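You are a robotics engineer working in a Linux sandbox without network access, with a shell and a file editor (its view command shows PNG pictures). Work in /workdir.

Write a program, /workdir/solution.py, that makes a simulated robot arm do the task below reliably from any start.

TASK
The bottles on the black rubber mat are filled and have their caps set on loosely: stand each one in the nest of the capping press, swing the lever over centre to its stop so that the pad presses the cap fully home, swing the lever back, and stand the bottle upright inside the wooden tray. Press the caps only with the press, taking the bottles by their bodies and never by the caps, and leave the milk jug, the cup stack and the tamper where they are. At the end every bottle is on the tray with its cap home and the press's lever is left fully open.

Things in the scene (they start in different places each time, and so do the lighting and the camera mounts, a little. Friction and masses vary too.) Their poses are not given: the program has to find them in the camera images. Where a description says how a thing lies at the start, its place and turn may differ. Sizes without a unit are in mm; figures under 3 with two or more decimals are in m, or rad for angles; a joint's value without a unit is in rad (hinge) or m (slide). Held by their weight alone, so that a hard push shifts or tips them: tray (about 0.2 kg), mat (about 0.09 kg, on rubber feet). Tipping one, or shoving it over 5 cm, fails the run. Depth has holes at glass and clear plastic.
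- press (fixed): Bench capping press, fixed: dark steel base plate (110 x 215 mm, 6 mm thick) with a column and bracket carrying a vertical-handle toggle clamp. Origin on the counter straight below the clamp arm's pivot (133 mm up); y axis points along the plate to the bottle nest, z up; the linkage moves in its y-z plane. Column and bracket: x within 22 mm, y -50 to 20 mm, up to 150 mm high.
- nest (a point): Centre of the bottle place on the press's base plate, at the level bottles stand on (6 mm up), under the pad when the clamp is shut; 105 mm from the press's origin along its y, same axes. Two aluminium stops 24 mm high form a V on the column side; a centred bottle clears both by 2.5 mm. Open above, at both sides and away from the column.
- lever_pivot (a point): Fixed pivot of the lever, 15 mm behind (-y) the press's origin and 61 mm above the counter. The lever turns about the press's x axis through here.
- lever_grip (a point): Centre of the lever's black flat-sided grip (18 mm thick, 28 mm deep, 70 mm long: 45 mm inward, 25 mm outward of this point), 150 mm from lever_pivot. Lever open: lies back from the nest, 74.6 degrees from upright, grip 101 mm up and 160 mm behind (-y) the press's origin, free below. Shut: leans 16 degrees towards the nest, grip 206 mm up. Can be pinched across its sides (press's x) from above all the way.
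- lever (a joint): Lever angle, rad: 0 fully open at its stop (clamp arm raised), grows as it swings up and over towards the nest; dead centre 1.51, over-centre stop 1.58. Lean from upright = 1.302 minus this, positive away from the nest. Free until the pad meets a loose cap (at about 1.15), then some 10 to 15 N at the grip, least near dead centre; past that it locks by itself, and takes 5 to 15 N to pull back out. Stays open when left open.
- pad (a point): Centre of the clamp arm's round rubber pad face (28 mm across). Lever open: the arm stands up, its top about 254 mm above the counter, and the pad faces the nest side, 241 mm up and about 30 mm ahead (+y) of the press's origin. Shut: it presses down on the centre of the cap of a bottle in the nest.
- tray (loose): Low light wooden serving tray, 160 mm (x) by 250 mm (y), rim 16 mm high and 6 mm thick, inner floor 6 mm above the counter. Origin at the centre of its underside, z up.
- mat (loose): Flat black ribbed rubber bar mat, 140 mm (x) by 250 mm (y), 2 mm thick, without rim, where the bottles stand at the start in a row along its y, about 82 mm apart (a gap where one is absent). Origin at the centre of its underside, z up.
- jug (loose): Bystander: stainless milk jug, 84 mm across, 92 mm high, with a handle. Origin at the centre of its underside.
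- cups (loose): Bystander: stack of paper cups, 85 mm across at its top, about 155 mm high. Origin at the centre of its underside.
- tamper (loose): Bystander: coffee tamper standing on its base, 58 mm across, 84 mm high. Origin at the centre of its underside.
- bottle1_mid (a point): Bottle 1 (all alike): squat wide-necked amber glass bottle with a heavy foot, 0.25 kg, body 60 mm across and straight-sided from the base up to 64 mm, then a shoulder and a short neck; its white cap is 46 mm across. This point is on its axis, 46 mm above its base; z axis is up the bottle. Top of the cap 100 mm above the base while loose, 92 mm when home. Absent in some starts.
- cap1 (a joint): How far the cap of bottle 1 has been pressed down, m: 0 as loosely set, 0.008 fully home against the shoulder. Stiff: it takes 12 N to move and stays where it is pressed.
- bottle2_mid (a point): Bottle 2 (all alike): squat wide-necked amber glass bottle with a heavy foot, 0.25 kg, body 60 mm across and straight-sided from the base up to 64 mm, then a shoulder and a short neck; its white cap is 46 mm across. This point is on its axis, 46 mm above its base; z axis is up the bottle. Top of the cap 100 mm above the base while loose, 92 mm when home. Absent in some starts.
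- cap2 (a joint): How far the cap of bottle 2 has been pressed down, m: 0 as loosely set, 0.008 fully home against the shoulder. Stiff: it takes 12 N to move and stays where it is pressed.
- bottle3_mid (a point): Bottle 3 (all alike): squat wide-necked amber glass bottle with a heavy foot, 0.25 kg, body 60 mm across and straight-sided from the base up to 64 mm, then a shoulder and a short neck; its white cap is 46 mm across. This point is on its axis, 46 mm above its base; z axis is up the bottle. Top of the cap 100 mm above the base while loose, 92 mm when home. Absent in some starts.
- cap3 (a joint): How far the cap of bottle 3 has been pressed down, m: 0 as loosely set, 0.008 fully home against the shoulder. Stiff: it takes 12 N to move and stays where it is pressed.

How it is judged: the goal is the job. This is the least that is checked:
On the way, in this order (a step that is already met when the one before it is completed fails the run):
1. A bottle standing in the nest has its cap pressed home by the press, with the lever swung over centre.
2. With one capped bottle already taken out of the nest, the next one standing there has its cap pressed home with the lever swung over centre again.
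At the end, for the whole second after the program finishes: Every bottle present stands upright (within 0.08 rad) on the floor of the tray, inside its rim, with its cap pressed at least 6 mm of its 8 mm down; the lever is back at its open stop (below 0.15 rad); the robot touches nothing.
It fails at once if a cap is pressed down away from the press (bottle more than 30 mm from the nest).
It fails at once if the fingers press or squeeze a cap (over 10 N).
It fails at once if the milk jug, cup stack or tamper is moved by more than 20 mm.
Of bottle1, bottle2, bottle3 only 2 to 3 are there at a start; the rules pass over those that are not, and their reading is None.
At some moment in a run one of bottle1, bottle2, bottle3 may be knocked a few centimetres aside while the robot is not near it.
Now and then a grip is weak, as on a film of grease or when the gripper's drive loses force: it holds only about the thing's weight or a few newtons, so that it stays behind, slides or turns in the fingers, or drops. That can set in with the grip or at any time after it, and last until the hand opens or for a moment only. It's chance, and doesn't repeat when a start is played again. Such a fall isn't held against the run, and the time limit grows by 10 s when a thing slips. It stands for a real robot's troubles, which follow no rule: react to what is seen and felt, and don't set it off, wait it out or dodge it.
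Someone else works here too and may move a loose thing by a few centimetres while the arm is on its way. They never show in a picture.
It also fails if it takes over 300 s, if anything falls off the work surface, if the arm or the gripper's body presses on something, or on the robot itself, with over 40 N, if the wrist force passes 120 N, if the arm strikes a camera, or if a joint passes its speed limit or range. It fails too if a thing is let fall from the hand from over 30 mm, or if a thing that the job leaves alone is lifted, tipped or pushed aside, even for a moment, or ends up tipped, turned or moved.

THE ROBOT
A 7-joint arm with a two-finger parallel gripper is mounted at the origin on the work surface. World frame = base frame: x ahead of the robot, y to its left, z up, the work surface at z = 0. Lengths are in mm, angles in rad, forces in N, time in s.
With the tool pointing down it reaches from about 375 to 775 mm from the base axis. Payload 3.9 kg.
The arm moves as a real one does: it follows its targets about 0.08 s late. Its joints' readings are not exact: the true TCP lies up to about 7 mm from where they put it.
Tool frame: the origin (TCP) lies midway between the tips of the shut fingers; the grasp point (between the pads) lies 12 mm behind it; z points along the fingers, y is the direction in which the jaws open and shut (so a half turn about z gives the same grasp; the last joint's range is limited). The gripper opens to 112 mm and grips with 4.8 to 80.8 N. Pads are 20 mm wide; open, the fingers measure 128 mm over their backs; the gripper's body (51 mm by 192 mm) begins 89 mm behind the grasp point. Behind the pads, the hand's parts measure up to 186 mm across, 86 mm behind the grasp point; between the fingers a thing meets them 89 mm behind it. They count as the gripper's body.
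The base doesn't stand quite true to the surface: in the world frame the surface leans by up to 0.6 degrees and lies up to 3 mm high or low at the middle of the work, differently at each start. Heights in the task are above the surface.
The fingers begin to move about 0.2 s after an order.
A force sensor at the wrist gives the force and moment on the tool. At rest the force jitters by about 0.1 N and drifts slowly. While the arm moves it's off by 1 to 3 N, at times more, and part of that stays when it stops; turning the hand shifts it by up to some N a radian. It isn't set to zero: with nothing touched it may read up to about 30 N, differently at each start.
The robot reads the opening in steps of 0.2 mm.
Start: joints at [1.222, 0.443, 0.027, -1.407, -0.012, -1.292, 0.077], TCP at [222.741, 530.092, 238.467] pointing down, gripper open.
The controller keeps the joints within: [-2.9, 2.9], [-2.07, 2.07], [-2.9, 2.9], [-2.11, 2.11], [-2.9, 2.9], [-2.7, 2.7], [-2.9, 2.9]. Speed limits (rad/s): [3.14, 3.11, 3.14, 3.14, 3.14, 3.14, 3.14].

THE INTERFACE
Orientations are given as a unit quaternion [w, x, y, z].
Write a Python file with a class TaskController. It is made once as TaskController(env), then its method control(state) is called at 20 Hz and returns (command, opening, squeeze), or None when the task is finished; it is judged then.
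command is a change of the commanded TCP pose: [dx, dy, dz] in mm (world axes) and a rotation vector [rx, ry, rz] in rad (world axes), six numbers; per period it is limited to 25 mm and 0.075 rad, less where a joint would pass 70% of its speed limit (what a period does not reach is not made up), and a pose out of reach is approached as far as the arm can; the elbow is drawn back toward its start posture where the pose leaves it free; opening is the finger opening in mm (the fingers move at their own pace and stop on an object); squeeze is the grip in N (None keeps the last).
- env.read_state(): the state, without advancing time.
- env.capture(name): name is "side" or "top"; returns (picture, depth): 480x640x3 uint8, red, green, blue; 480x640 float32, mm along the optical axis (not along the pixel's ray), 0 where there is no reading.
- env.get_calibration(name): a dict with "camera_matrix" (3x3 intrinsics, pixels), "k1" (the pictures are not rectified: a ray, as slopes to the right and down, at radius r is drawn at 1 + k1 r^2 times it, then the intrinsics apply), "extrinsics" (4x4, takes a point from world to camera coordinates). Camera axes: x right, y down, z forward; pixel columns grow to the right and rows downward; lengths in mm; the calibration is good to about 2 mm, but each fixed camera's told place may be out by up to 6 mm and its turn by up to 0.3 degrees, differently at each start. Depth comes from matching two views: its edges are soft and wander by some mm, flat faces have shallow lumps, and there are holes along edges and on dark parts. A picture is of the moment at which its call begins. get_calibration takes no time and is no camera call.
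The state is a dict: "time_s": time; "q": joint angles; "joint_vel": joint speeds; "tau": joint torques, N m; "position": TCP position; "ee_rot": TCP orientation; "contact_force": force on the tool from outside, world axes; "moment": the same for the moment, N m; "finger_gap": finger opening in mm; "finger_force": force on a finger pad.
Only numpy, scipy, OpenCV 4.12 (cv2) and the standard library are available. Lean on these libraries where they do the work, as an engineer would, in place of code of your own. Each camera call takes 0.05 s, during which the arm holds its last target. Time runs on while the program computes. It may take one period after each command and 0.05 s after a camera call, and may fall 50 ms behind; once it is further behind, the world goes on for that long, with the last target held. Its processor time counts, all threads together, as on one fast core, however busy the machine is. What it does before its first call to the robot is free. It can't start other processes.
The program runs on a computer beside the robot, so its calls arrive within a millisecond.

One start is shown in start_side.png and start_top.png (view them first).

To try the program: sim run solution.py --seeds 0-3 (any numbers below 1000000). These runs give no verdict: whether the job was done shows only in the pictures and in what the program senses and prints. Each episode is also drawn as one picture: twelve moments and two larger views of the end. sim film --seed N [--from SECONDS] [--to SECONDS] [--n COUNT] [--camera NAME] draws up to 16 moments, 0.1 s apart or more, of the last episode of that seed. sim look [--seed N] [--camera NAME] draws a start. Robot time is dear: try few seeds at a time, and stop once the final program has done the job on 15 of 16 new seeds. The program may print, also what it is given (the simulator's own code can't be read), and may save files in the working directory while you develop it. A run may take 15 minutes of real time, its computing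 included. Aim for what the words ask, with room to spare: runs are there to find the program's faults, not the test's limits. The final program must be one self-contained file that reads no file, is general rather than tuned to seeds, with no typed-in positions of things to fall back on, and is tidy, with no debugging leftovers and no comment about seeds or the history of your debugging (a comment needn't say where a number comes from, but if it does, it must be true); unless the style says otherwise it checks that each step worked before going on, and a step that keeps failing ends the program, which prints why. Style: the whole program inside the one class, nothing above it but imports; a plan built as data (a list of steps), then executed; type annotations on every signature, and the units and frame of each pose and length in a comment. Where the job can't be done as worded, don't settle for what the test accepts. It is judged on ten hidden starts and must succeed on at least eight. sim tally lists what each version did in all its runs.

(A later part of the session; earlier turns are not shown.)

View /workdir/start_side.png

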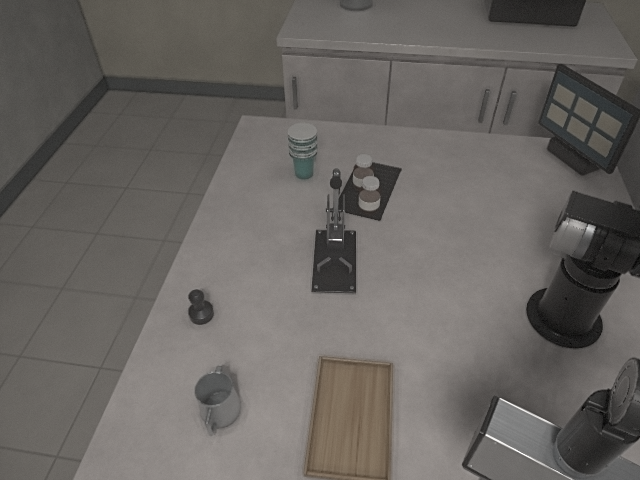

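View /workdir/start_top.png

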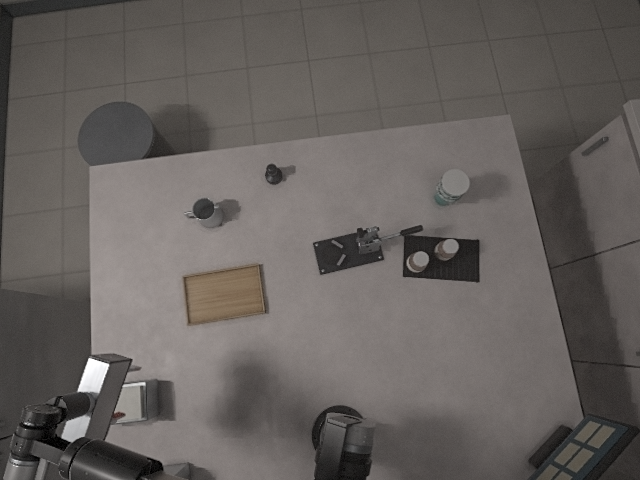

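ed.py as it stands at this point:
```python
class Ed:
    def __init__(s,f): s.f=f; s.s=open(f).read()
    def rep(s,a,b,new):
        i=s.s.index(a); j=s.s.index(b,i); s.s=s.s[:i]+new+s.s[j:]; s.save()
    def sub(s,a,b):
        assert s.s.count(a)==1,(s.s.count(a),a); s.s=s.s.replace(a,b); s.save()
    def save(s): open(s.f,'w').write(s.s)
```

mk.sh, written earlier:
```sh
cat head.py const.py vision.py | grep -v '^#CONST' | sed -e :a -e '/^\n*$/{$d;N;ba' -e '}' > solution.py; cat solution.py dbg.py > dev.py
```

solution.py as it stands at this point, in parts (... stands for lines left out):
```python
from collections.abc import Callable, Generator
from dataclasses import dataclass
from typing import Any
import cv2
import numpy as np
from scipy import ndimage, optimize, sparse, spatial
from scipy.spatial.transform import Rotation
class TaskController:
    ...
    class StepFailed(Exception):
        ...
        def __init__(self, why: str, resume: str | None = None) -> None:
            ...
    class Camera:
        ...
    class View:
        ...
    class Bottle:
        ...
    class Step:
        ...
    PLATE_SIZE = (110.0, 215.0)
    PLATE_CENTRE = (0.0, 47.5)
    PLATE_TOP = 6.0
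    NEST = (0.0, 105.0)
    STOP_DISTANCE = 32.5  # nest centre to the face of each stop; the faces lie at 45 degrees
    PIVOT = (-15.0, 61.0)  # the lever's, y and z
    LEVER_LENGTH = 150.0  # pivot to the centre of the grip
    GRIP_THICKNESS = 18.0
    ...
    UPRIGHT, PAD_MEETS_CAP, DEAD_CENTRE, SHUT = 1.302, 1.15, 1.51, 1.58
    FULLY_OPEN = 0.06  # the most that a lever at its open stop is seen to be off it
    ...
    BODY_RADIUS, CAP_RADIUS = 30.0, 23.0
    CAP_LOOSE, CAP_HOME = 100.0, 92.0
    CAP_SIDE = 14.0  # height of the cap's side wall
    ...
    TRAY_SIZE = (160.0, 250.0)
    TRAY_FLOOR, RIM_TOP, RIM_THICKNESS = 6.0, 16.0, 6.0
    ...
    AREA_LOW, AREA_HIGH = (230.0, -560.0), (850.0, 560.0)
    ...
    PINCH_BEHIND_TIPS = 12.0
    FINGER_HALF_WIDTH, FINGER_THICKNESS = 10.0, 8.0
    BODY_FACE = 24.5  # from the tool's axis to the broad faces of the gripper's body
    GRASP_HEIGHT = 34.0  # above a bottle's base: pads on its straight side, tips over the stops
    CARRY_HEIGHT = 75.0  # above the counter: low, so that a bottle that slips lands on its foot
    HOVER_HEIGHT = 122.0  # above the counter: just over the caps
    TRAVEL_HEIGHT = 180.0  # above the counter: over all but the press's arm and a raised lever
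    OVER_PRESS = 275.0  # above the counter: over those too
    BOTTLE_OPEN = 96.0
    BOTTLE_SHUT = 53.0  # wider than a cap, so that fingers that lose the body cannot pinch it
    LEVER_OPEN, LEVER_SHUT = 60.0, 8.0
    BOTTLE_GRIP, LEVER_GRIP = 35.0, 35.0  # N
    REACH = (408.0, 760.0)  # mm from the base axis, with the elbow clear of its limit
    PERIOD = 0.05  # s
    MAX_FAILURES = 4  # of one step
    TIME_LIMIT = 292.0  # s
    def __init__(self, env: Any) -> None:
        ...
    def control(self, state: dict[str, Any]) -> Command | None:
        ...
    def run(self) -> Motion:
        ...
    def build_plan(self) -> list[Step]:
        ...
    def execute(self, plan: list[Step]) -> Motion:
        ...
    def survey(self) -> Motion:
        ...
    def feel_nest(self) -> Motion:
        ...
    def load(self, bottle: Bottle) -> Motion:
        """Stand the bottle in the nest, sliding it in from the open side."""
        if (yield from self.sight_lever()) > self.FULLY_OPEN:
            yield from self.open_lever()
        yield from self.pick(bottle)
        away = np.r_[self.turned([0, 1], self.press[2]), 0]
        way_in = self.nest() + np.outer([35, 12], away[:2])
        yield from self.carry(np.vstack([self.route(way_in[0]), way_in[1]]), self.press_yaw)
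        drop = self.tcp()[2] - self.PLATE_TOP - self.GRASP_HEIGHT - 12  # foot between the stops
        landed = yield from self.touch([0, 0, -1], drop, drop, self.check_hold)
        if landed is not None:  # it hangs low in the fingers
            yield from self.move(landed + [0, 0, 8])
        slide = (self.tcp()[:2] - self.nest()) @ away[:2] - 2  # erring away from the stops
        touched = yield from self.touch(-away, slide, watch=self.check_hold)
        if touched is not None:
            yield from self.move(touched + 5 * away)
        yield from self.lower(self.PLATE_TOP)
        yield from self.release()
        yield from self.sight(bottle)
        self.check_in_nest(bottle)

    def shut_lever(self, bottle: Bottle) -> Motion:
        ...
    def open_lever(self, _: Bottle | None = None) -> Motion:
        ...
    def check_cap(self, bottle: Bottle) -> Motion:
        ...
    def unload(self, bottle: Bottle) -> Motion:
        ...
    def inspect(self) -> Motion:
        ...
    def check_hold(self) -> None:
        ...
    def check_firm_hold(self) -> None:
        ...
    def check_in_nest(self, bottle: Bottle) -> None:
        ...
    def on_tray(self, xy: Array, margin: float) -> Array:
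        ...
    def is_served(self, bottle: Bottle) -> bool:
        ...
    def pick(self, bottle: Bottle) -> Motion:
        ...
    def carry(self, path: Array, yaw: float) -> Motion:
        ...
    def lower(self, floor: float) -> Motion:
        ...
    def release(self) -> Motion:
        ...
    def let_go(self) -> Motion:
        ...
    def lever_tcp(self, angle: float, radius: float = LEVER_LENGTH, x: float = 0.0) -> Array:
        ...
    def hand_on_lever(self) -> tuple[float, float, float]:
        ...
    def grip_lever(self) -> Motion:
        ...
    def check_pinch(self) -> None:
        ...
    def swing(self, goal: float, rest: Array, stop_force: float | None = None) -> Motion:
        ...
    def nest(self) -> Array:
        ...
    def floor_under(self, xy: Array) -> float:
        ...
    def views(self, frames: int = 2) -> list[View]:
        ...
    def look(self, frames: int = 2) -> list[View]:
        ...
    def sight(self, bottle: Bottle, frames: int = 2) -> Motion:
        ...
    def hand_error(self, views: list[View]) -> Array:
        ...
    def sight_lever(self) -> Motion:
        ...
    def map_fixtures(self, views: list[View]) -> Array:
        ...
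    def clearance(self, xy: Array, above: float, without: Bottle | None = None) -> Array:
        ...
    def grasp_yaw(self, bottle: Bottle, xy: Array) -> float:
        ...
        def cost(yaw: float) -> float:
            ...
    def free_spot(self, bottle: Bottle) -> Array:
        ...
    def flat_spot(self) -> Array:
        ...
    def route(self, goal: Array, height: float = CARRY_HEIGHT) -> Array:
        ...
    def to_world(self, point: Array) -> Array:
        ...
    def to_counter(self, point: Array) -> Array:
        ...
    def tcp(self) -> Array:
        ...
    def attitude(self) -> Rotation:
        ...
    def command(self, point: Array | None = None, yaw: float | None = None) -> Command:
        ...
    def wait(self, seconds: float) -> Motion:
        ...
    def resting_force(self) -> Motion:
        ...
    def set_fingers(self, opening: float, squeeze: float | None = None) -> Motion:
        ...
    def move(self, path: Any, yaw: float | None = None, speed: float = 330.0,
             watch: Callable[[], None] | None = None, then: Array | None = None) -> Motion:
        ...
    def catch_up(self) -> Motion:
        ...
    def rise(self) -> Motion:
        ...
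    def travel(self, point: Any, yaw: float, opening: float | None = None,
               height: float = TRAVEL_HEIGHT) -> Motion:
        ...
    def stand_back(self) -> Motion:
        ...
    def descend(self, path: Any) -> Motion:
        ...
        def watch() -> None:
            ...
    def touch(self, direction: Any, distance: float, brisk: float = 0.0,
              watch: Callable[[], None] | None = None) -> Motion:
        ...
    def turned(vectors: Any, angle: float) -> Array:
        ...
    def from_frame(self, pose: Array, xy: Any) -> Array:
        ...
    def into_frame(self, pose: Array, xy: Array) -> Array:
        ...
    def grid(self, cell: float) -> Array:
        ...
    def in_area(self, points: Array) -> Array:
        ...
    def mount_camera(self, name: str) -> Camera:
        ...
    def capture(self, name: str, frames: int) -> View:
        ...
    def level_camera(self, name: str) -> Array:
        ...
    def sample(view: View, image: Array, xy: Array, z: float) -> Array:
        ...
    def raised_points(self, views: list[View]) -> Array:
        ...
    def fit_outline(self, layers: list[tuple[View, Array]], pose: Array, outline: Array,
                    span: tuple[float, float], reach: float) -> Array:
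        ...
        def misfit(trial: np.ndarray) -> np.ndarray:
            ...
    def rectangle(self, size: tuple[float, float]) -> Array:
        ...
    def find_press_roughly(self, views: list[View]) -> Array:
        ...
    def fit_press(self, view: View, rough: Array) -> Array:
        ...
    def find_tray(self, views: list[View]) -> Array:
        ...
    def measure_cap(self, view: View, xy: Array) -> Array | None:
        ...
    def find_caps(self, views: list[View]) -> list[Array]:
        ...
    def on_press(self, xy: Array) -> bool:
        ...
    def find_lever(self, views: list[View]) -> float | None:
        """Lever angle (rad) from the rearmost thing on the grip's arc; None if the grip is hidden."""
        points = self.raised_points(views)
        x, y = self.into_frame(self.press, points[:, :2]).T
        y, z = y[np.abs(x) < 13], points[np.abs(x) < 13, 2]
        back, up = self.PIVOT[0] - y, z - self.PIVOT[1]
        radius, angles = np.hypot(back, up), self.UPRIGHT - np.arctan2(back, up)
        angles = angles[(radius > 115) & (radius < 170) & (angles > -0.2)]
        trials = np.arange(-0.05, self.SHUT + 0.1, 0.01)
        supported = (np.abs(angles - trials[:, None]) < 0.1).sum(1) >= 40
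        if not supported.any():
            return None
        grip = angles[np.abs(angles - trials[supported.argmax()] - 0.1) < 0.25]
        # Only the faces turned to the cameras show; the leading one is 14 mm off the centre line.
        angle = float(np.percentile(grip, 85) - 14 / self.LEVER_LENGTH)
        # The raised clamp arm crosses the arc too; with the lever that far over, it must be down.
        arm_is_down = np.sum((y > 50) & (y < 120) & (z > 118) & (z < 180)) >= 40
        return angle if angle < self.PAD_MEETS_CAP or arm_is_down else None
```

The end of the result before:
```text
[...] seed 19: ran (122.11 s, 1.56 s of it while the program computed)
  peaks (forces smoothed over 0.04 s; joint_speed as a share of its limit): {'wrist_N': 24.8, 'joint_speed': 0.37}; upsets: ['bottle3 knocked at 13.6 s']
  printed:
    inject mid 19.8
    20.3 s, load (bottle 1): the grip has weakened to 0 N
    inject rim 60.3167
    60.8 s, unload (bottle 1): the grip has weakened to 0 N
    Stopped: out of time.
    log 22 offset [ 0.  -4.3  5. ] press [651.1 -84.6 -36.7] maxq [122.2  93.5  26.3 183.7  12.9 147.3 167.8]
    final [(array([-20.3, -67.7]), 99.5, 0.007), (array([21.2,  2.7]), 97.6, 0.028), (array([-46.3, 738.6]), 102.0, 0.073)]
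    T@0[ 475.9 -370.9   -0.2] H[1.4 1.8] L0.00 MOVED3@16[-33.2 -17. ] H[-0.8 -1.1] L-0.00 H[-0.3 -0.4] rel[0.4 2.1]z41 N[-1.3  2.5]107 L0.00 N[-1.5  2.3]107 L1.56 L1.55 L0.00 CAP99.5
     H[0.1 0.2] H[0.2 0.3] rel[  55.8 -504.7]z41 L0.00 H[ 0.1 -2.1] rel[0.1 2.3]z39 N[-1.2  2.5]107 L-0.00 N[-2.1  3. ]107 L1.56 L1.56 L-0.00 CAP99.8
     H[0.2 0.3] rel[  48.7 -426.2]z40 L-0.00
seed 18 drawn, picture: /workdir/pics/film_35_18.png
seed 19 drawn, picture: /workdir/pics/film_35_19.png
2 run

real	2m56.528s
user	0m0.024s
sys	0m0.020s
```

```bash
cd /workdir; sed -i 's/@ away\[:2\] - 2  # erring/@ away[:2] - 1  # erring/' const.py; sh mk.sh; awk 'length>100{print FILENAME": "FNR": "length}' solution.py; wc -l solution.py; sed -n 1,470p solution.py
```

```bash
cd /workdir; sed -n 470,760p solution.py
```

```text
solution.py: 327: 101
solution.py: 695: 103
solution.py: 1017: 102
1033 solution.py
from collections.abc import Callable, Generator
from dataclasses import dataclass
from typing import Any

import cv2
import numpy as np
from scipy import ndimage, optimize, sparse, spatial
from scipy.spatial.transform import Rotation


class TaskController:
    """Caps every bottle in the toggle press and stands it on the tray.

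    Units: mm, rad, N, s. Frames:
      world    the robot's base frame, as its joint readings tell it;
      counter  the top camera's idea of the world, levelled so that z is the height above the
               counter; positions are in this frame unless a comment names another;
      press    origin on the counter below the clamp arm's pivot, y towards the nest, z up;
      tray     origin at the centre of its underside, y along its length.
    A planar pose is [x mm, y mm, yaw rad] in the counter frame. The hand always points down;
    its yaw is that of the tool's x axis, which is square to the direction the jaws move in.
    """

    Array = np.ndarray
    Command = tuple[np.ndarray, float, float]  # pose change (world; mm, rad), opening mm, grip N
    Motion = Generator[Command, None, Any]

    class StepFailed(Exception):
        """A check failed; `resume` names the step to go back to (default: the same step)."""

        def __init__(self, why: str, resume: str | None = None) -> None:
            super().__init__(why)
            self.resume = resume

    @dataclass
    class Camera:
        matrix: np.ndarray  # 3x3 intrinsics, pixels
        k1: float
        rays: np.ndarray  # per pixel, counter axes, mm per mm of depth
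        axes: np.ndarray  # 3x3, camera axes to counter axes
        centre: np.ndarray  # mm, counter frame

    @dataclass
    class View:
        camera: "TaskController.Camera"
        colour: np.ndarray  # RGB, float
        points: np.ndarray  # per pixel, mm, counter frame; NaN without a depth reading

    @dataclass
    class Bottle:
        name: str
        xy: np.ndarray  # where its axis was last known to be, mm, counter frame
        top: float  # top of its cap, mm above the counter
        tilt: float = 0.0  # of the cap's top, rad
        seen: bool = True  # found in the latest look

    @dataclass
    class Step:
        name: str
        action: Callable[..., Generator]
        bottle: "TaskController.Bottle | None" = None
        failures: int = 0

    # Press: mm, press frame.
    PLATE_SIZE = (110.0, 215.0)
    PLATE_CENTRE = (0.0, 47.5)
    PLATE_TOP = 6.0
    NEST = (0.0, 105.0)
    STOP_DISTANCE = 32.5  # nest centre to the face of each stop; the faces lie at 45 degrees
    PIVOT = (-15.0, 61.0)  # the lever's, y and z
    LEVER_LENGTH = 150.0  # pivot to the centre of the grip
    GRIP_THICKNESS = 18.0
    # Lever angles: rad from the open stop.
    UPRIGHT, PAD_MEETS_CAP, DEAD_CENTRE, SHUT = 1.302, 1.15, 1.51, 1.58
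    FULLY_OPEN = 0.06  # the most that a lever at its open stop is seen to be off it
    # Bottle: mm; heights are above its base.
    BODY_RADIUS, CAP_RADIUS = 30.0, 23.0
    CAP_LOOSE, CAP_HOME = 100.0, 92.0
    CAP_SIDE = 14.0  # height of the cap's side wall
    # Tray and mat: mm, own frames.
    TRAY_SIZE = (160.0, 250.0)
    TRAY_FLOOR, RIM_TOP, RIM_THICKNESS = 6.0, 16.0, 6.0
    # Searched part of the counter: mm, counter frame.
    AREA_LOW, AREA_HIGH = (230.0, -560.0), (850.0, 560.0)
    # Hand: mm, tool frame; heights are those of the fingertips.
    PINCH_BEHIND_TIPS = 12.0
    FINGER_HALF_WIDTH, FINGER_THICKNESS = 10.0, 8.0
    BODY_FACE = 24.5  # from the tool's axis to the broad faces of the gripper's body
    GRASP_HEIGHT = 34.0  # above a bottle's base: pads on its straight side, tips over the stops
    CARRY_HEIGHT = 75.0  # above the counter: low, so that a bottle that slips lands on its foot
    HOVER_HEIGHT = 122.0  # above the counter: just over the caps
    TRAVEL_HEIGHT = 180.0  # above the counter: over all but the press's arm and a raised lever
    OVER_PRESS = 275.0  # above the counter: over those too
    BOTTLE_OPEN = 96.0
    BOTTLE_SHUT = 53.0  # wider than a cap, so that fingers that lose the body cannot pinch it
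    LEVER_OPEN, LEVER_SHUT = 60.0, 8.0
    BOTTLE_GRIP, LEVER_GRIP = 35.0, 35.0  # N
    REACH = (408.0, 760.0)  # mm from the base axis, with the elbow clear of its limit

    PERIOD = 0.05  # s
    MAX_FAILURES = 4  # of one step
    TIME_LIMIT = 292.0  # s

    def __init__(self, env: Any) -> None:
        self.env = env
        self.state: dict[str, Any] = env.read_state()
        self.cameras = {name: self.mount_camera(name) for name in ("top", "side")}
        self.offset = np.zeros(3)  # world minus counter frame at the nest, mm
        self.lean = np.eye(3)  # counter axes to world axes
        self.hand_bias = np.zeros(2)  # what `hand_error` reads where it should read nothing, mm
        self.press = np.zeros(3)  # planar pose
        self.tray = np.zeros(3)  # planar pose
        self.press_yaw = 0.0  # hand yaw with the jaws along the press's x, rad
        self.bottles: list[TaskController.Bottle] = []
        self.fixtures = np.zeros((0, 3))  # points on the press and the bystanders, mm
        self.held: TaskController.Bottle | None = None
        self.home = np.array(self.state["position"])  # world frame, mm; hides nothing from view
        self.target = self.home.copy()  # commanded TCP, world frame, mm
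        x_axis = self.attitude().apply([1, 0, 0])
        self.home_yaw = float(np.arctan2(x_axis[1], x_axis[0]))  # rad
        self.yaw = self.home_yaw  # commanded, rad
        self.opening, self.squeeze = self.BOTTLE_OPEN, self.BOTTLE_GRIP
        self.routine = self.run()

    def control(self, state: dict[str, Any]) -> Command | None:
        self.state = state
        if state["time_s"] > self.TIME_LIMIT:
            print("Stopped: out of time.")
            return None
        return next(self.routine, None)

    # ------------------------------------------------------------------ the plan

    def run(self) -> Motion:
        preparation = [self.Step("survey", self.survey), self.Step("feel nest", self.feel_nest)]
        if (yield from self.execute(preparation)) and (yield from self.execute(self.build_plan())):
            print(f"Done: {len(self.bottles)} bottles capped and on the tray, lever open.")

    def build_plan(self) -> list[Step]:
        cycle = [("load", self.load), ("shut lever", self.shut_lever),
                 ("open lever", self.open_lever), ("check cap", self.check_cap),
                 ("unload", self.unload)]
        plan = [self.Step(name, action, bottle)
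                for bottle in self.bottles for name, action in cycle]
        return plan + [self.Step("inspect", self.inspect)]

    def execute(self, plan: list[Step]) -> Motion:
        """Work through the plan, going back where a check fails; returns whether it ended well."""
        index = 0
        while index < len(plan):
            step = plan[index]
            try:
                yield from step.action(step.bottle) if step.bottle else step.action()
                index += 1
            except self.StepFailed as failure:
                step.failures += 1
                label = f"{step.name} ({step.bottle.name})" if step.bottle else step.name
                print(f"{self.state['time_s']:.1f} s, {label}: {failure}")
                yield from self.let_go()
                if step.failures >= self.MAX_FAILURES:
                    print(f"Stopped: {label} failed {step.failures} times; last: {failure}.")
                    return False
                index = next(i for i, other in enumerate(plan) if other.bottle is step.bottle
                             and other.name == (failure.resume or step.name))
        return True

    # ------------------------------------------------------------------ steps

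    def survey(self) -> Motion:
        """Bring both cameras into the counter frame and find everything, the arm out of view."""
        yield from self.wait(0.1)
        self.cameras = {name: self.mount_camera(name) for name in self.cameras}
        slope = np.mean([self.level_camera(name) for name in self.cameras], 0)
        self.lean = Rotation.from_rotvec([slope[1], -slope[0], 0]).as_matrix()
        top, side = views = self.views(4)
        rough = self.find_press_roughly(views)
        self.press = self.fit_press(top, rough)
        shifts = [self.nest() - self.from_frame(self.fit_press(side, rough), self.NEST)]
        for cap in self.find_caps([top]):
            match = self.measure_cap(side, cap[:2])
            if match is not None:
                shifts.append((cap - match)[:2])
        side.camera.centre[:2] += np.median(shifts, 0)

        views = self.views(4)
        self.tray = self.find_tray(views)
        caps = sorted(self.find_caps(views), key=lambda cap: np.linalg.norm(cap[:2] - self.nest()))
        if len(caps) not in (2, 3):
            raise self.StepFailed(f"{len(caps)} bottles are in view, not two or three")
        self.bottles = [self.Bottle(f"bottle {number}", cap[:2], cap[2])
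                        for number, cap in enumerate(caps, 1)]
        self.fixtures = self.map_fixtures(views)
        azimuth = np.arctan2(self.press[1], self.press[0])
        self.press_yaw = azimuth + (self.press[2] - azimuth + 0.75 * np.pi) % np.pi - np.pi / 4

    def feel_nest(self) -> Motion:
        """Tie the arm to the cameras: touch the plate and both stops with the shut fingers."""
        start = self.from_frame(self.press, np.add(self.NEST, [0, 8]))
        yield from self.travel([*start, self.HOVER_HEIGHT], self.press_yaw, 0.0)
        yield from self.descend([*start, self.PLATE_TOP + 18])
        touched = yield from self.touch([0, 0, -1], 40.0)
        if touched is None:
            raise self.StepFailed("the press's plate was not felt")
        self.offset[2] += touched[2] - self.PLATE_TOP
        start = np.r_[self.nest(), self.PLATE_TOP + 13]
        corner = (self.FINGER_HALF_WIDTH + self.FINGER_THICKNESS) / np.sqrt(2)
        for side in (1, -1):
            towards = self.turned([side, -1], self.press[2]) / np.sqrt(2)
            yield from self.move(start)
            touched = yield from self.touch([*towards, 0], 40.0)
            if touched is None:
                raise self.StepFailed("a stop of the nest was not felt")
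            error = (touched - start)[:2] @ towards + corner - self.STOP_DISTANCE
            self.offset[:2] += error * towards
        yield from self.move([start, [*start[:2], self.HOVER_HEIGHT]])
        if np.linalg.norm(self.offset) > 28:
            self.offset[:] = 0
            raise self.StepFailed("the nest was felt too far from where it is seen")
        self.hand_bias += self.hand_error(self.views())

    def load(self, bottle: Bottle) -> Motion:
        """Stand the bottle in the nest, sliding it in from the open side."""
        if (yield from self.sight_lever()) > self.FULLY_OPEN:
            yield from self.open_lever()
        yield from self.pick(bottle)
        away = np.r_[self.turned([0, 1], self.press[2]), 0]
        way_in = self.nest() + np.outer([35, 12], away[:2])
        yield from self.carry(np.vstack([self.route(way_in[0]), way_in[1]]), self.press_yaw)
        drop = self.tcp()[2] - self.PLATE_TOP - self.GRASP_HEIGHT - 12  # foot between the stops
        landed = yield from self.touch([0, 0, -1], drop, drop, self.check_hold)
        if landed is not None:  # it hangs low in the fingers
            yield from self.move(landed + [0, 0, 8])
        slide = (self.tcp()[:2] - self.nest()) @ away[:2] - 1  # erring away from the stops
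        touched = yield from self.touch(-away, slide, watch=self.check_hold)
        if touched is not None:
            yield from self.move(touched + 5 * away)
        yield from self.lower(self.PLATE_TOP)
        yield from self.release()
        yield from self.sight(bottle)
        self.check_in_nest(bottle)

    def shut_lever(self, bottle: Bottle) -> Motion:
        """Swing the lever over centre to its stop, and see that it stays there when let go."""
        angle, rest = yield from self.grip_lever()
        last_look = self.PAD_MEETS_CAP - 0.45
        if angle < last_look:
            yield from self.swing(last_look, rest)
            self.look()
            try:
                self.check_in_nest(bottle)
            except self.StepFailed:
                yield from self.swing(0.0, rest, stop_force=6.0)
                raise
        felt = yield from self.swing(self.SHUT, rest, stop_force=14.0)
        yield from self.set_fingers(self.LEVER_OPEN)
        angle = yield from self.sight_lever()
        if not felt or angle < self.DEAD_CENTRE:
            raise self.StepFailed(f"the lever is at {angle:.2f} rad, not felt at its shut stop")

    def open_lever(self, _: Bottle | None = None) -> Motion:
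        """Swing the lever back to its open stop."""
        _, rest = yield from self.grip_lever()
        yield from self.swing(0.0, rest, stop_force=6.0)
        yield from self.set_fingers(self.LEVER_OPEN)
        yield from self.rise()
        yield from self.travel([*self.nest(), self.TRAVEL_HEIGHT], self.press_yaw, self.BOTTLE_OPEN)
        angle = yield from self.sight_lever()
        if angle > self.FULLY_OPEN:
            raise self.StepFailed(f"the lever is still {angle:.2f} rad from its open stop")

    def check_cap(self, bottle: Bottle) -> Motion:
        """See from the height of the cap that it is home."""
        yield from self.sight(bottle, frames=5)
        height = bottle.top - self.floor_under(bottle.xy)
        if height > (self.CAP_HOME + self.CAP_LOOSE) / 2:
            raise self.StepFailed(f"the bottle is still {height:.1f} mm tall", "load")

    def unload(self, bottle: Bottle) -> Motion:
        """Stand the bottle on a free part of the tray, which is looked at again on the way."""
        self.tray = self.find_tray(self.look())
        yield from self.pick(bottle)
        for stop_short in (110.0, 0.0, 0.0, 0.0):  # mm
            spot = self.free_spot(bottle)
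            if np.linalg.norm(spot - self.tcp()[:2]) < 5:
                break
            path = self.route(spot)
            path = path[np.linalg.norm(path - spot, axis=1) >= stop_short]
            if len(path):
                yield from self.carry(path, self.grasp_yaw(bottle, spot))
                self.tray = self.find_tray(self.look(1))
        if not self.on_tray(self.tcp()[:2], 5.0):
            raise self.StepFailed("the tray is not under the bottle")
        yield from self.lower(self.TRAY_FLOOR)
        yield from self.release()
        yield from self.sight(bottle, frames=4)
        if not self.is_served(bottle):
            raise self.StepFailed("the bottle does not stand on the floor of the tray")

    def inspect(self) -> Motion:
        """Look the finished job over with the arm out of the way, and put right what has moved."""
        yield from self.stand_back()
        self.tray = self.find_tray(self.look(5))
        if (yield from self.sight_lever()) > self.FULLY_OPEN:
            yield from self.open_lever()
            raise self.StepFailed("the lever was not open")
        for bottle in self.bottles:
            if not self.is_served(bottle):
                yield from self.unload(bottle)
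                raise self.StepFailed(f"{bottle.name} had to be stood on the tray again")

    # ------------------------------------------------------------------ checks

    def check_hold(self) -> None:
        if abs(self.state["finger_gap"] - 2 * self.BODY_RADIUS) > 3.5:
            raise self.StepFailed(f"the bottle slipped (gap {self.state['finger_gap']:.1f} mm)")

    def check_firm_hold(self) -> None:
        self.check_hold()
        if self.state["finger_force"] < 0.7 * self.BOTTLE_GRIP:
            raise self.StepFailed(f"the grip has weakened to {self.state['finger_force']:.0f} N")

    def check_in_nest(self, bottle: Bottle) -> None:
        if not bottle.seen:
            raise self.StepFailed("the bottle is not seen in the nest", "load")
        off = np.linalg.norm(bottle.xy - self.nest())
        if off > 7 or bottle.top > self.PLATE_TOP + self.CAP_LOOSE + 5:
            raise self.StepFailed(f"the bottle is not seated in the nest ({off:.0f} mm off)", "load")

    def on_tray(self, xy: Array, margin: float) -> Array:
        """Whether bottles standing at `xy` would clear the tray's rim by `margin` (mm)."""
        room = np.array(self.TRAY_SIZE) / 2 - self.RIM_THICKNESS - self.BODY_RADIUS - margin
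        return (np.abs(self.into_frame(self.tray, xy)) < room).all(-1)

    def is_served(self, bottle: Bottle) -> bool:
        """Whether the bottle is seen upright on the tray's floor with its cap home."""
        # The tilt reading is rough, so it is held tight only where the rim could prop a bottle up.
        upright = bottle.tilt < (0.25 if self.on_tray(bottle.xy, 12.0) else 0.13)
        level = abs(bottle.top - self.TRAY_FLOOR - self.CAP_HOME) < 4.5
        return bottle.seen and upright and level and bool(self.on_tray(bottle.xy, -5.0))

    # ------------------------------------------------------------------ handling bottles

    def pick(self, bottle: Bottle) -> Motion:
        """Take the bottle by its body, from where it is last seen, and lift it for carrying."""
        for _ in range(3):
            xy = bottle.xy
            yaw = self.grasp_yaw(bottle, xy)
            yield from self.travel([*xy, self.HOVER_HEIGHT], yaw, self.BOTTLE_OPEN)
            views = yield from self.sight(bottle)
            if np.linalg.norm(bottle.xy - xy) < 8:
                break
        else:
            raise self.StepFailed("the bottle does not keep still")
        if np.linalg.norm(xy - self.tcp()[:2]) > 10:  # the arm had to stand back to see it
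            yield from self.travel([*xy, self.HOVER_HEIGHT], yaw)
            views = self.look()
        xy = bottle.xy - self.hand_error(views)
        height = self.floor_under(xy) + self.GRASP_HEIGHT
        yield from self.descend([[*xy, self.HOVER_HEIGHT - 10], [*xy, height]])
        yield from self.set_fingers(self.BOTTLE_SHUT, self.BOTTLE_GRIP)
        self.held = bottle
        yield from self.move([*xy, self.CARRY_HEIGHT], speed=90.0, watch=self.check_firm_hold)

    def carry(self, path: Array, yaw: float) -> Motion:
        """Carry the held bottle along a planar path (mm), ending at hand yaw `yaw` (rad)."""
        path = np.c_[path, np.full(len(path), self.CARRY_HEIGHT)]
        yield from self.move(path, yaw, speed=150.0, watch=self.check_firm_hold)

    def lower(self, floor: float) -> Motion:
        """Lower the held bottle until it is felt to stand on a floor `floor` mm up."""
        drop = self.tcp()[2] - floor - self.GRASP_HEIGHT
        if (yield from self.touch([0, 0, -1], drop + 8, drop - 5, self.check_hold)) is None:
            raise self.StepFailed("the bottle was not felt to land")

    def release(self) -> Motion:
        """Open the hand round a standing bottle and draw it clear of the cap."""
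        self.held.xy, self.held = self.tcp()[:2], None
        yield from self.set_fingers(self.BOTTLE_OPEN - 10)
        yield from self.move([*self.tcp()[:2], self.HOVER_HEIGHT + 15])

    def let_go(self) -> Motion:
        """After a failed check: stand down a bottle that is still in the hand, open, and rise."""
        if self.held:
            try:
                self.check_hold()
                spot = self.flat_spot()
                if np.linalg.norm(spot - self.tcp()[:2]) > 3:
                    yield from self.move([*spot, self.tcp()[2]], speed=150.0, watch=self.check_hold)
                drop = self.tcp()[2] - self.floor_under(spot) - self.GRASP_HEIGHT
                yield from self.touch([0, 0, -1], drop + 3, drop - 3, self.check_hold)
            except self.StepFailed:
                pass  # it has left the fingers, and the next look will find it
            self.held.xy, self.held = self.tcp()[:2], None
        yield from self.set_fingers(self.BOTTLE_OPEN)
        yield from self.rise()

    # ------------------------------------------------------------------ working the lever

    def lever_tcp(self, angle: float, radius: float = LEVER_LENGTH, x: float = 0.0) -> Array:
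        """TCP (mm) pinching the lever at `angle` rad, `radius` mm out, `x` mm along press x."""
        lean = self.UPRIGHT - angle
        xy = self.from_frame(self.press, [x, self.PIVOT[0] - radius * np.sin(lean)])
        return np.r_[xy, self.PIVOT[1] + radius * np.cos(lean) - self.PINCH_BEHIND_TIPS]

    def hand_on_lever(self) -> tuple[float, float, float]:
        """The inverse of `lever_tcp` for the present TCP: angle rad, radius mm, x mm."""
        tcp = self.tcp()
        x, y = self.into_frame(self.press, tcp[:2])
        back, up = self.PIVOT[0] - y, tcp[2] + self.PINCH_BEHIND_TIPS - self.PIVOT[1]
        return self.UPRIGHT - np.arctan2(back, up), np.hypot(back, up), x

    def grip_lever(self) -> Motion:
        """Pinch the grip wherever it stands; returns its angle (rad) and the resting force (N)."""
        angle = min((yield from self.sight_lever()), self.SHUT)
        angle = 0.0 if angle < self.FULLY_OPEN else angle
        tcp = self.lever_tcp(angle)
        if np.linalg.norm(tcp - self.tcp()) > 20:
            height = self.TRAVEL_HEIGHT if angle < 0.2 else self.OVER_PRESS
            yield from self.travel(tcp + [0, 0, 55], self.press_yaw, self.LEVER_OPEN, height)
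            yield from self.descend(tcp)
        else:
            yield from self.move(tcp)
        rest = yield from self.resting_force()
        yield from self.set_fingers(self.LEVER_SHUT, self.LEVER_GRIP)
        self.check_pinch()
        return angle, rest

    def check_pinch(self) -> None:
        if abs(self.state["finger_gap"] - self.GRIP_THICKNESS) > 4:
            raise self.StepFailed(f"the lever slipped (gap {self.state['finger_gap']:.1f} mm)")

    def swing(self, goal: float, rest: Array, stop_force: float | None = None) -> Motion:
        """Take the pinched lever to `goal` rad, yielding to forces across its arc.

        With `stop_force` (N) it goes on a little until a stop pushes back that hard; returns
        whether one did. `rest` is the force reading (N, world axes) with nothing touched.
        """
        angle, radius, x = self.hand_on_lever()
        way = np.sign(goal - angle)
        end = goal + (0.15 * way if stop_force else 0.0)
        rate = 0.0  # rad/s
        while way * (end - angle) > 0:
            self.check_pinch()
            here = self.lever_tcp(angle)
            along = (self.lever_tcp(angle + 0.01 * way) - here) / (0.01 * self.LEVER_LENGTH)
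            outward = self.lever_tcp(angle, self.LEVER_LENGTH + 1) - here
            sideways = self.lever_tcp(angle, x=1.0) - here
            force = self.state["contact_force"] - rest
            resistance, left = -force @ along, way * (goal - angle)
            reached = self.hand_on_lever()[0]
            if stop_force and way * (goal - reached) < 0.05 and resistance > stop_force:
                yield self.command(self.lever_tcp(reached, radius, x))
                return True
            if resistance > 38:
                raise self.StepFailed(f"the lever is jammed at {angle:.2f} rad")
            across = np.array([force @ outward, force @ sideways])
            give = 0.02 * (across - np.clip(across, -5, 5))  # mm; smaller forces are let be
            radius, x = radius + give[0], x + give[1]
            cruise = 0.35 if angle > self.PAD_MEETS_CAP - 0.05 else 0.8
            rate = min(rate + 0.1, cruise, max(0.1, 5 * left))
            angle += way * rate * self.PERIOD
            yield self.command(self.lever_tcp(angle, radius, x))
        yield from self.wait(0.15)
        return False

    # ------------------------------------------------------------------ keeping track

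    def nest(self) -> Array:
        """Centre of the nest, xy mm."""
        return self.from_frame(self.press, self.NEST)
```

```text
        return self.from_frame(self.press, self.NEST)

    def floor_under(self, xy: Array) -> float:
        """Height above the counter (mm) of what a bottle at `xy` stands on, the thin mat aside."""
        on_plate = np.abs(self.into_frame(self.press, xy) - self.PLATE_CENTRE)
        if (on_plate < np.array(self.PLATE_SIZE) / 2).all():
            return self.PLATE_TOP
        return self.TRAY_FLOOR if self.on_tray(xy, -self.BODY_RADIUS) else 0.0

    def views(self, frames: int = 2) -> list[View]:
        return [self.capture(name, frames) for name in self.cameras]

    def look(self, frames: int = 2) -> list[View]:
        """Take pictures and update the standing bottles that show in them."""
        views = self.views(frames)
        caps = self.find_caps(views)
        standing = [bottle for bottle in self.bottles if bottle is not self.held]
        if self.held:
            caps = [cap for cap in caps if np.linalg.norm(cap[:2] - self.tcp()[:2]) > 40]
        for bottle in standing:
            bottle.seen = False
        if caps and standing:
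            moved = spatial.distance.cdist([b.xy for b in standing], np.array(caps)[:, :2])
            cost = np.minimum(moved, 60.0) + 0.01 * moved  # one far move beats several short ones
            for i, j in zip(*optimize.linear_sum_assignment(cost)):
                if moved[i, j] < 220:
                    bottle = standing[i]
                    bottle.xy, bottle.top, bottle.seen = caps[j][:2], caps[j][2], True
                    bottle.tilt = np.linalg.norm(caps[j][3:])
        return views

    def sight(self, bottle: Bottle, frames: int = 2) -> Motion:
        """Find the bottle afresh, moving the arm out of the way if it does not show.

        Returns the views it was found in.
        """
        views = self.look(frames)
        if not bottle.seen:
            yield from self.rise()
            views = self.look(frames)
        if not bottle.seen:
            yield from self.stand_back()
            views = self.look(frames)
        if not bottle.seen:
            raise self.StepFailed("the bottle is not seen standing anywhere")
        return views

    def hand_error(self, views: list[View]) -> Array:
        """Where the hand is seen less where the joints put it (xy mm), along the tool's x only.

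        That is the direction in which the jaws do not centre a bottle. Zero if it does not show.
        """
        axes = self.lean.T @ self.attitude().as_matrix()
        points = (self.raised_points(views) - self.tcp() - [*self.hand_bias, 0]) @ axes
        x = points[(np.abs(points[:, 1]) < 75) & (np.abs(points[:, 2] + 155) < 35), 0]
        errors = x - np.sign(x) * self.BODY_FACE
        errors = errors[np.abs(errors) < 14]
        return np.median(errors) * axes[:2, 0] if len(errors) > 200 else np.zeros(2)

    def sight_lever(self) -> Motion:
        """Find the lever's angle (rad), moving the arm out of the way if it does not show."""
        angle = self.find_lever(self.views())
        if angle is None:
            yield from self.rise()
            yield from self.stand_back()
            angle = self.find_lever(self.views())
        if angle is None:
            raise self.StepFailed("the lever's grip is not in view")
        return angle

    def map_fixtures(self, views: list[View]) -> Array:
        """Points (mm) on whatever stands on the counter, other than the bottles and the hand."""
        points = self.raised_points(views)
        keep = (points[:, 2] > 36) & (points[:, 2] < 270)
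        keep &= np.linalg.norm(points[:, :2] - self.home[:2], axis=1) > 200
        for bottle in self.bottles:
            keep &= np.linalg.norm(points[:, :2] - bottle.xy, axis=1) > self.BODY_RADIUS + 18
        cells, counts = np.unique(np.round(points[keep] / 8), axis=0, return_counts=True)
        return 8.0 * cells[counts >= 3]  # lone points are stray readings along edges

    # ------------------------------------------------------------------ finding room

    def clearance(self, xy: Array, above: float, without: Bottle | None = None) -> Array:
        """Planar distance (mm) from points `xy` to things reaching `above` mm over the counter."""
        distance = spatial.cKDTree(self.fixtures[self.fixtures[:, 2] > above, :2]).query(xy)[0]
        for bottle in self.bottles:
            if bottle is not without and bottle.top > above:
                to_side = np.linalg.norm(xy - bottle.xy, axis=-1) - self.BODY_RADIUS
                distance = np.minimum(distance, to_side)
        return np.minimum(distance, 500.0)

    def grasp_yaw(self, bottle: Bottle, xy: Array) -> float:
        """Hand yaw (rad) with room for the open fingers and the hand round a bottle at `xy`."""
        if np.linalg.norm(xy - self.nest()) < 20:
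            return self.press_yaw
        fingers = [[0, side * self.BOTTLE_OPEN / 2] for side in (-1, 1)]  # mm, tool frame
        body = [[0, y] for y in range(-75, 76, 25)]

        def cost(yaw: float) -> float:
            finger_room = self.clearance(xy + self.turned(fingers, yaw), 0, bottle).min() - 13
            body_room = self.clearance(xy + self.turned(body, yaw), 115).min() - 33
            shortfall = max(0, 20 - finger_room) + max(0, 20 - body_room)
            return shortfall + 4 * abs(yaw - self.press_yaw)

        return min(np.arctan2(xy[1], xy[0]) + np.radians(np.arange(-90, 141, 10)), key=cost)

    def free_spot(self, bottle: Bottle) -> Array:
        """Where on the tray to stand the bottle (xy mm): in a zigzag, from the far end."""
        far_end = -np.sign(self.into_frame(self.tray, self.nest())[1])
        outer_side = -np.sign(self.into_frame(self.tray, np.zeros(2))[0])
        slots = np.array([[0, 68], [0, 0], [0, -68]]) * far_end
        slots = slots + np.array([[-18, 0], [22, 0], [-18, 0]]) * outer_side
        slots = self.from_frame(self.tray, slots)
        if np.linalg.norm(slots, axis=1).min() < self.REACH[0]:
            slots += self.turned([[40, 0], [-40, 0], [40, 0]], self.tray[2]) * outer_side
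        served = sum(self.on_tray(b.xy, -self.BODY_RADIUS) for b in self.bottles if b is not bottle)
        spots = self.from_frame(self.tray, np.mgrid[-30:31:2, -76:77:2].reshape(2, -1).T)
        crowding = np.maximum(0, self.BODY_RADIUS + 14 - self.clearance(spots, 0, bottle))
        too_near = np.maximum(0, self.REACH[0] - np.linalg.norm(spots, axis=1))
        cost = np.linalg.norm(spots - slots[served], axis=1) + 30 * (crowding + too_near)
        if crowding[cost.argmin()] > 10:
            raise self.StepFailed("there is no room on the tray")
        return spots[cost.argmin()]

    def flat_spot(self) -> Array:
        """The nearest place (xy mm) to stand the held bottle clear of rims, edges and stops."""
        here = self.tcp()[:2]
        if self.tcp()[2] < self.CARRY_HEIGHT - 10:  # just lifted or about to land
            return here
        spots = here + np.mgrid[-120:121:4, -120:121:4].reshape(2, -1).T
        local = self.into_frame(self.press, spots)
        beyond_plate = np.abs(local - self.PLATE_CENTRE) - np.array(self.PLATE_SIZE) / 2
        before_nest = (local[:, 1] - self.NEST[1] > np.abs(local[:, 0]) + 3) & (local[:, 1] < 140)
        flat = ((beyond_plate.max(1) > 35) | before_nest) & ~self.on_tray(spots, -72.0)
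        flat = (flat | self.on_tray(spots, 6.0)) & (self.clearance(spots, 0, self.held) > 45)
        distance = np.linalg.norm(spots - here, axis=1)
        return spots[flat][distance[flat].argmin()] if flat.any() else here

    def route(self, goal: Array, height: float = CARRY_HEIGHT) -> Array:
        """A planar path (mm) from the TCP to `goal` that keeps clear, the tips `height` mm up."""
        cell = 10.0  # mm
        grid = self.grid(cell)
        if self.held:
            cramp = np.maximum(70 - self.clearance(grid, 0, self.held),
                               120 - self.clearance(grid, height + 85))
        else:
            cramp = 100 - self.clearance(grid, height - 15)
        radius = np.linalg.norm(grid, axis=-1)
        cramp = np.max([cramp, self.REACH[0] + 15 - radius, radius - self.REACH[1]], 0)
        beyond_press = radius > np.linalg.norm(self.press[:2])  # the near side is preferred
        cost = (1 + 3 * beyond_press + (np.maximum(cramp, 0) / 8) ** 3).ravel()
        cells = grid.reshape(-1, 2)
        tree = spatial.cKDTree(cells)
        a, b = tree.query_pairs(2.3 * cell, output_type="ndarray").T
        lengths = np.linalg.norm(cells[a] - cells[b], axis=1) * (cost[a] + cost[b])
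        graph = sparse.csr_matrix((lengths, (a, b)), shape=(len(cells),) * 2)
        start = self.tcp()[:2]
        node, last = tree.query([start, goal])[1]
        onward = sparse.csgraph.dijkstra(graph, False, last, return_predecessors=True)[1]
        path = [start]
        while node != last and (node := onward[node]) != last:
            path.append(cells[node])
        path = np.array(path + [goal])
        for _ in range(3):  # round the corners
            path[1:-1] = (path[:-2] + 2 * path[1:-1] + path[2:]) / 4
        return path

    # ------------------------------------------------------------------ moving the arm

    def to_world(self, point: Array) -> Array:
        nest = np.r_[self.nest(), 0]
        return self.lean @ (point - nest) + nest + self.offset

    def to_counter(self, point: Array) -> Array:
        nest = np.r_[self.nest(), 0]
        return (point - nest - self.offset) @ self.lean + nest

    def tcp(self) -> Array:
        """The measured TCP in the counter frame, mm."""
        return self.to_counter(self.state["position"])

    def attitude(self) -> Rotation:
        """The measured orientation of the tool in the world frame."""
        return Rotation.from_quat(np.roll(self.state["ee_rot"], -1))

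    def command(self, point: Array | None = None, yaw: float | None = None) -> Command:
        """One period's command to TCP `point` (mm) and `yaw` (rad); None leaves either as it is."""
        change = np.zeros(6)
        if point is not None:
            change[:3] = self.to_world(point) - self.target
        if yaw is not None:
            change[5] = yaw - self.yaw
        self.target = self.target + change[:3]
        self.yaw += change[5]
        return change, self.opening, self.squeeze

    def wait(self, seconds: float) -> Motion:
        for _ in range(round(seconds / self.PERIOD)):
            yield self.command()

    def resting_force(self) -> Motion:
        """The force reading with the arm at rest: N, world axes."""
        readings = []
        for _ in range(2):
            yield self.command()
            readings.append(self.state["contact_force"])
        return np.mean(readings, 0)

    def set_fingers(self, opening: float, squeeze: float | None = None) -> Motion:
        """Order an opening (mm) and a grip (N), and wait for the fingers to come to rest."""
        self.opening, self.squeeze = opening, squeeze or self.squeeze
        gaps = []
        while len(gaps) < 8 or (np.ptp(gaps[-3:]) > 0.7 and len(gaps) < 60):
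            yield self.command()
            gaps.append(self.state["finger_gap"])

    def move(self, path: Any, yaw: float | None = None, speed: float = 330.0,
             watch: Callable[[], None] | None = None, then: Array | None = None) -> Motion:
        """Move through one or more points (mm) at up to `speed` mm/s, rounding the corners.

        The hand turns to `yaw` (rad) on the way, and only after that goes on to the point `then`.
        `watch` is called every period.
        """
        path = np.vstack([self.to_counter(self.target), path])
        run = np.r_[0, np.cumsum(np.linalg.norm(np.diff(path, axis=0), axis=1) + 1e-6)]
        poses = np.c_[path, np.interp(run, run[[0, -1]], [self.yaw, self.yaw if yaw is None else yaw])]
        if then is not None:
            poses = np.vstack([poses, [*then, poses[-1, 3]]])
        legs = np.diff(poses, axis=0)
        seconds = np.maximum(np.linalg.norm(legs[:, :3], axis=1) / speed, np.abs(legs[:, 3]) / 1.1)
        times = np.r_[0, np.cumsum(seconds + 1e-6)]
        ticks = np.arange(1, np.ceil(times[-1] / self.PERIOD) + 1) * self.PERIOD
        ramp = int(np.clip(np.sqrt(times[-1] * speed), 3, 7))  # periods
        kernel = np.ones(ramp) / ramp
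        track = [np.convolve(np.r_[[axis[0]] * (ramp - 1), np.interp(ticks, times, axis),
                                   [axis[-1]] * (ramp + 3)], kernel, "valid") for axis in poses.T]
        for pose in np.transpose(track):
            if watch:
                watch()
            yield self.command(pose[:3], pose[3])
        yield from self.catch_up()

    def catch_up(self) -> Motion:
        """Make up what the controller dropped of a command; joint friction's lag is left alone."""
        wanted = Rotation.from_euler("xz", [np.pi, self.yaw])
        for attempt in range(8):
            shift = self.target - self.state["position"]
            turn = (wanted * self.attitude().inv()).as_rotvec()
            if np.linalg.norm(shift) < 8 and np.linalg.norm(turn) < 0.03:
                return
            if attempt:
                yield np.r_[shift.clip(-10, 10), turn.clip(-0.04, 0.04)], self.opening, self.squeeze
            yield from self.wait(0.3)

    def rise(self) -> Motion:
        """Go straight up to travelling height, or clear of a raised lever."""
        x, y, z = self.to_counter(self.target)
        at_raised_lever = self.on_press(np.array([x, y])) and self.hand_on_lever()[0] > 0.2
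        height = self.OVER_PRESS if at_raised_lever else self.TRAVEL_HEIGHT
        if z < height - 1:
            yield from self.move([x, y, height])

    def travel(self, point: Any, yaw: float, opening: float | None = None,
               height: float = TRAVEL_HEIGHT) -> Motion:
        """Bring the empty hand to `point` (mm) and `yaw` (rad), crossing at `height` mm or more."""
        point, here = np.asarray(point, float), self.to_counter(self.target)
        self.opening = self.opening if opening is None else opening
        if np.linalg.norm((point - here)[:2]) < 10 and abs(yaw - self.yaw) < 0.2:
            yield from self.move(point, yaw)
        else:
            if here[2] < self.HOVER_HEIGHT - 1 or height == self.OVER_PRESS:
                yield from self.move([*here[:2], max(height, here[2])])
            height = max(height, here[2])
            path = self.route(point[:2], height)
            yield from self.move(np.c_[path, np.full(len(path), height)], yaw, then=point)
        if abs(self.state["finger_gap"] - self.opening) > 2:
            yield from self.set_fingers(self.opening)

    def stand_back(self) -> Motion:
        """Take the arm to where it started, out of the cameras' way."""
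        yield from self.travel(self.home, self.home_yaw, height=self.home[2])

    def descend(self, path: Any) -> Motion:
        """Lower the open fingers round something along `path` (mm), unless they run into it."""
        rest = yield from self.resting_force()

        def watch() -> None:
            if (self.state["contact_force"] - rest)[2] > 7:
                raise self.StepFailed("the fingers ran into something")

        yield from self.move(path, speed=110.0, watch=watch)
```

```bash
cd /workdir; python3 - <<'E'
from ed import Ed
c=Ed('const.py'); h=Ed('head.py'); v=Ed('vision.py')
c.sub('''        last_look = self.PAD_MEETS_CAP - 0.45
        if angle < last_look:
            yield from self.swing(last_look, rest)
''','''        if angle < self.PAD_MEETS_CAP:  # a last look at the bottle, before the pad hides it
            yield from self.swing(self.PAD_MEETS_CAP - 0.45, rest)
''')
c.sub("MAX_FAILURES = 4","MAX_FAILURES = 5")
c.sub('f"the bottle is not seated in the nest ({off:.0f} mm off)"','f"the bottle is not seated ({off:.0f} mm off the nest)"')
c.sub('''        poses = np.c_[path, np.interp(run, run[[0, -1]], [self.yaw, self.yaw if yaw is None else yaw])]
''','''        turn = 0.0 if yaw is None else yaw - self.yaw
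        poses = np.c_[path, self.yaw + turn * run / run[-1]]
''')
c.sub("        self.press_yaw = azimuth +","        # Of the two yaws with the jaws along the press's x, the one well within the wrist's range.\n        self.press_yaw = azimuth +")
c.sub('''"""Take the arm to where it started, out of the cameras' way."""''','''"""Take the arm to about where it started, out of the cameras' way."""''')
c.sub('''    def check_hold(self) -> None:
''','''    def check_hold(self) -> None:
        """The fingers are on the bottle's body."""
''')
c.sub('''    def check_firm_hold(self) -> None:
''','''    def check_firm_hold(self) -> None:
        """The fingers are on the bottle's body and grip it as hard as ordered."""
''')
c.sub('''    def check_in_nest(self, bottle: Bottle) -> None:
''','''    def check_in_nest(self, bottle: Bottle) -> None:
        """The latest look showed the bottle on the plate with its cap under the pad's place."""
''')
c.sub('''    def check_pinch(self) -> None:
''','''    def check_pinch(self) -> None:
        """The fingers are on the lever's grip."""
''')
c.sub('''    def to_world(self, point: Array) -> Array:
''','''    def to_world(self, point: Array) -> Array:
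        """A point in the counter frame to the world frame, mm."""
''')
c.sub('''    def to_counter(self, point: Array) -> Array:
''','''    def to_counter(self, point: Array) -> Array:
        """A point in the world frame to the counter frame, mm."""
''')
c.sub("        corner = (self.FINGER_HALF_WIDTH","        # A corner of the shut fingers meets the stop, this many mm ahead of the TCP.\n        corner = (self.FINGER_HALF_WIDTH")
c.sub("self.PAD_MEETS_CAP - 0.05 else 0.8\n","self.PAD_MEETS_CAP - 0.05 else 0.8  # rad/s\n")
c.sub("[0, -68]]) * far_end\n","[0, -68]]) * far_end  # mm, tray frame\n")
h.sub("# Tray and mat: mm, own frames.","# Tray: mm, tray frame.")
h.sub("(230.0, -560.0), (850.0, 560.0)","(230.0, -590.0), (850.0, 590.0)")
h.sub("      tray     origin at the centre of its underside, y along its length.\n","      tray     origin at the centre of its underside, y along its length.\n    Every length and position, named or written as a plain number, is in mm.\n")
v.sub('"""Lever angle (rad) from the rearmost thing on the grip\'s arc; None if the grip is hidden."""','"""Lever angle (rad) from the rearmost thing on the grip\'s arc; None if it is hidden."""')
E
sh mk.sh; awk 'length>100' solution.py; md5sum solution.py; time sim run solution.py --seeds 100-107
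```

```text
071e392406f6ebccd22b2315caf631aa  solution.py
seed 100: ran (156.87 s, 1.37 s of it while the program computed)
  peaks (forces smoothed over 0.04 s; joint_speed as a share of its limit): {'wrist_N': 28.44, 'joint_speed': 0.32}; upsets: ['bottle3 knocked at 8.7 s']
  printed:
    16.2 s, load (bottle 1): the grip has weakened to 15 N
    Done: 3 bottles capped and on the tray, lever open.
seed 101: ran (151.12 s, 1.42 s of it while the program computed)
  peaks (forces smoothed over 0.04 s; joint_speed as a share of its limit): {'wrist_N': 40.22, 'joint_speed': 0.42}; upsets: ['bottle1 knocked at 32.5 s']
  printed:
    Done: 3 bottles capped and on the tray, lever open.
seed 102: ran (107.12 s, 0.97 s of it while the program computed)
  peaks (forces smoothed over 0.04 s; joint_speed as a share of its limit): {'wrist_N': 20.32, 'joint_speed': 0.4}; upsets: ['tray was moved 26 mm at 2.4 s', 'bottle2 knocked at 11.6 s']
  printed:
    Done: 2 bottles capped and on the tray, lever open.
seed 103: ran (155.18 s, 1.28 s of it while the program computed)
  peaks (forces smoothed over 0.04 s; joint_speed as a share of its limit): {'wrist_N': 29.77, 'joint_speed': 0.36}; upsets: ['bottle2 knocked at 25.0 s', 'tray was moved 18 mm at 28.0 s']
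  printed:
    Done: 3 bottles capped and on the tray, lever open.
seed 104: ran (153.75 s, 1.35 s of it while the program computed)
  peaks (forces smoothed over 0.04 s; joint_speed as a share of its limit): {'wrist_N': 27.08, 'joint_speed': 0.3}; upsets: ['bottle1 knocked at 31.0 s']
  printed:
    Done: 3 bottles capped and on the tray, lever open.
seed 105: ran (171.99 s, 1.29 s of it while the program computed)
  peaks (forces smoothed over 0.04 s; joint_speed as a share of its limit): {'wrist_N': 44.7, 'joint_speed': 0.35}; upsets: ['bottle2 knocked at 31.1 s', 'tray was moved 29 mm at 51.3 s']
  printed:
    64.8 s, load (bottle 2): the grip has weakened to 24 N
    71.6 s, load (bottle 2): the lever is jammed at -0.01 rad
    Done: 3 bottles capped and on the tray, lever open.
seed 106: ran (106.09 s, 0.84 s of it while the program computed)
  peaks (forces smoothed over 0.04 s; joint_speed as a share of its limit): {'wrist_N': 19.63, 'joint_speed': 0.41}; upsets: ['bottle1 knocked at 56.6 s']
  printed:
    Done: 2 bottles capped and on the tray, lever open.
seed 107: ran (105.1 s, 0.9 s of it while the program computed)
  peaks (forces smoothed over 0.04 s; joint_speed as a share of its limit): {'wrist_N': 15.73, 'joint_speed': 0.33}; upsets: ['bottle1 knocked at 54.8 s']
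  printed:
    Done: 2 bottles capped and on the tray, lever open.
seed 100 drawn, picture: /workdir/pics/film_43_100.png
seed 101 drawn, picture: /workdir/pics/film_43_101.png
seed 102 drawn, picture: /workdir/pics/film_43_102.png
seed 103 drawn, picture: /workdir/pics/film_43_103.png
seed 104 drawn, picture: /workdir/pics/film_43_104.png
seed 105 drawn, picture: /workdir/pics/film_43_105.png
seed 106 drawn, picture: /workdir/pics/film_43_106.png
seed 107 drawn, picture: /workdir/pics/film_43_107.png
8 run

real	7m55.809s
user	0m0.039s
sys	0m0.008s
```

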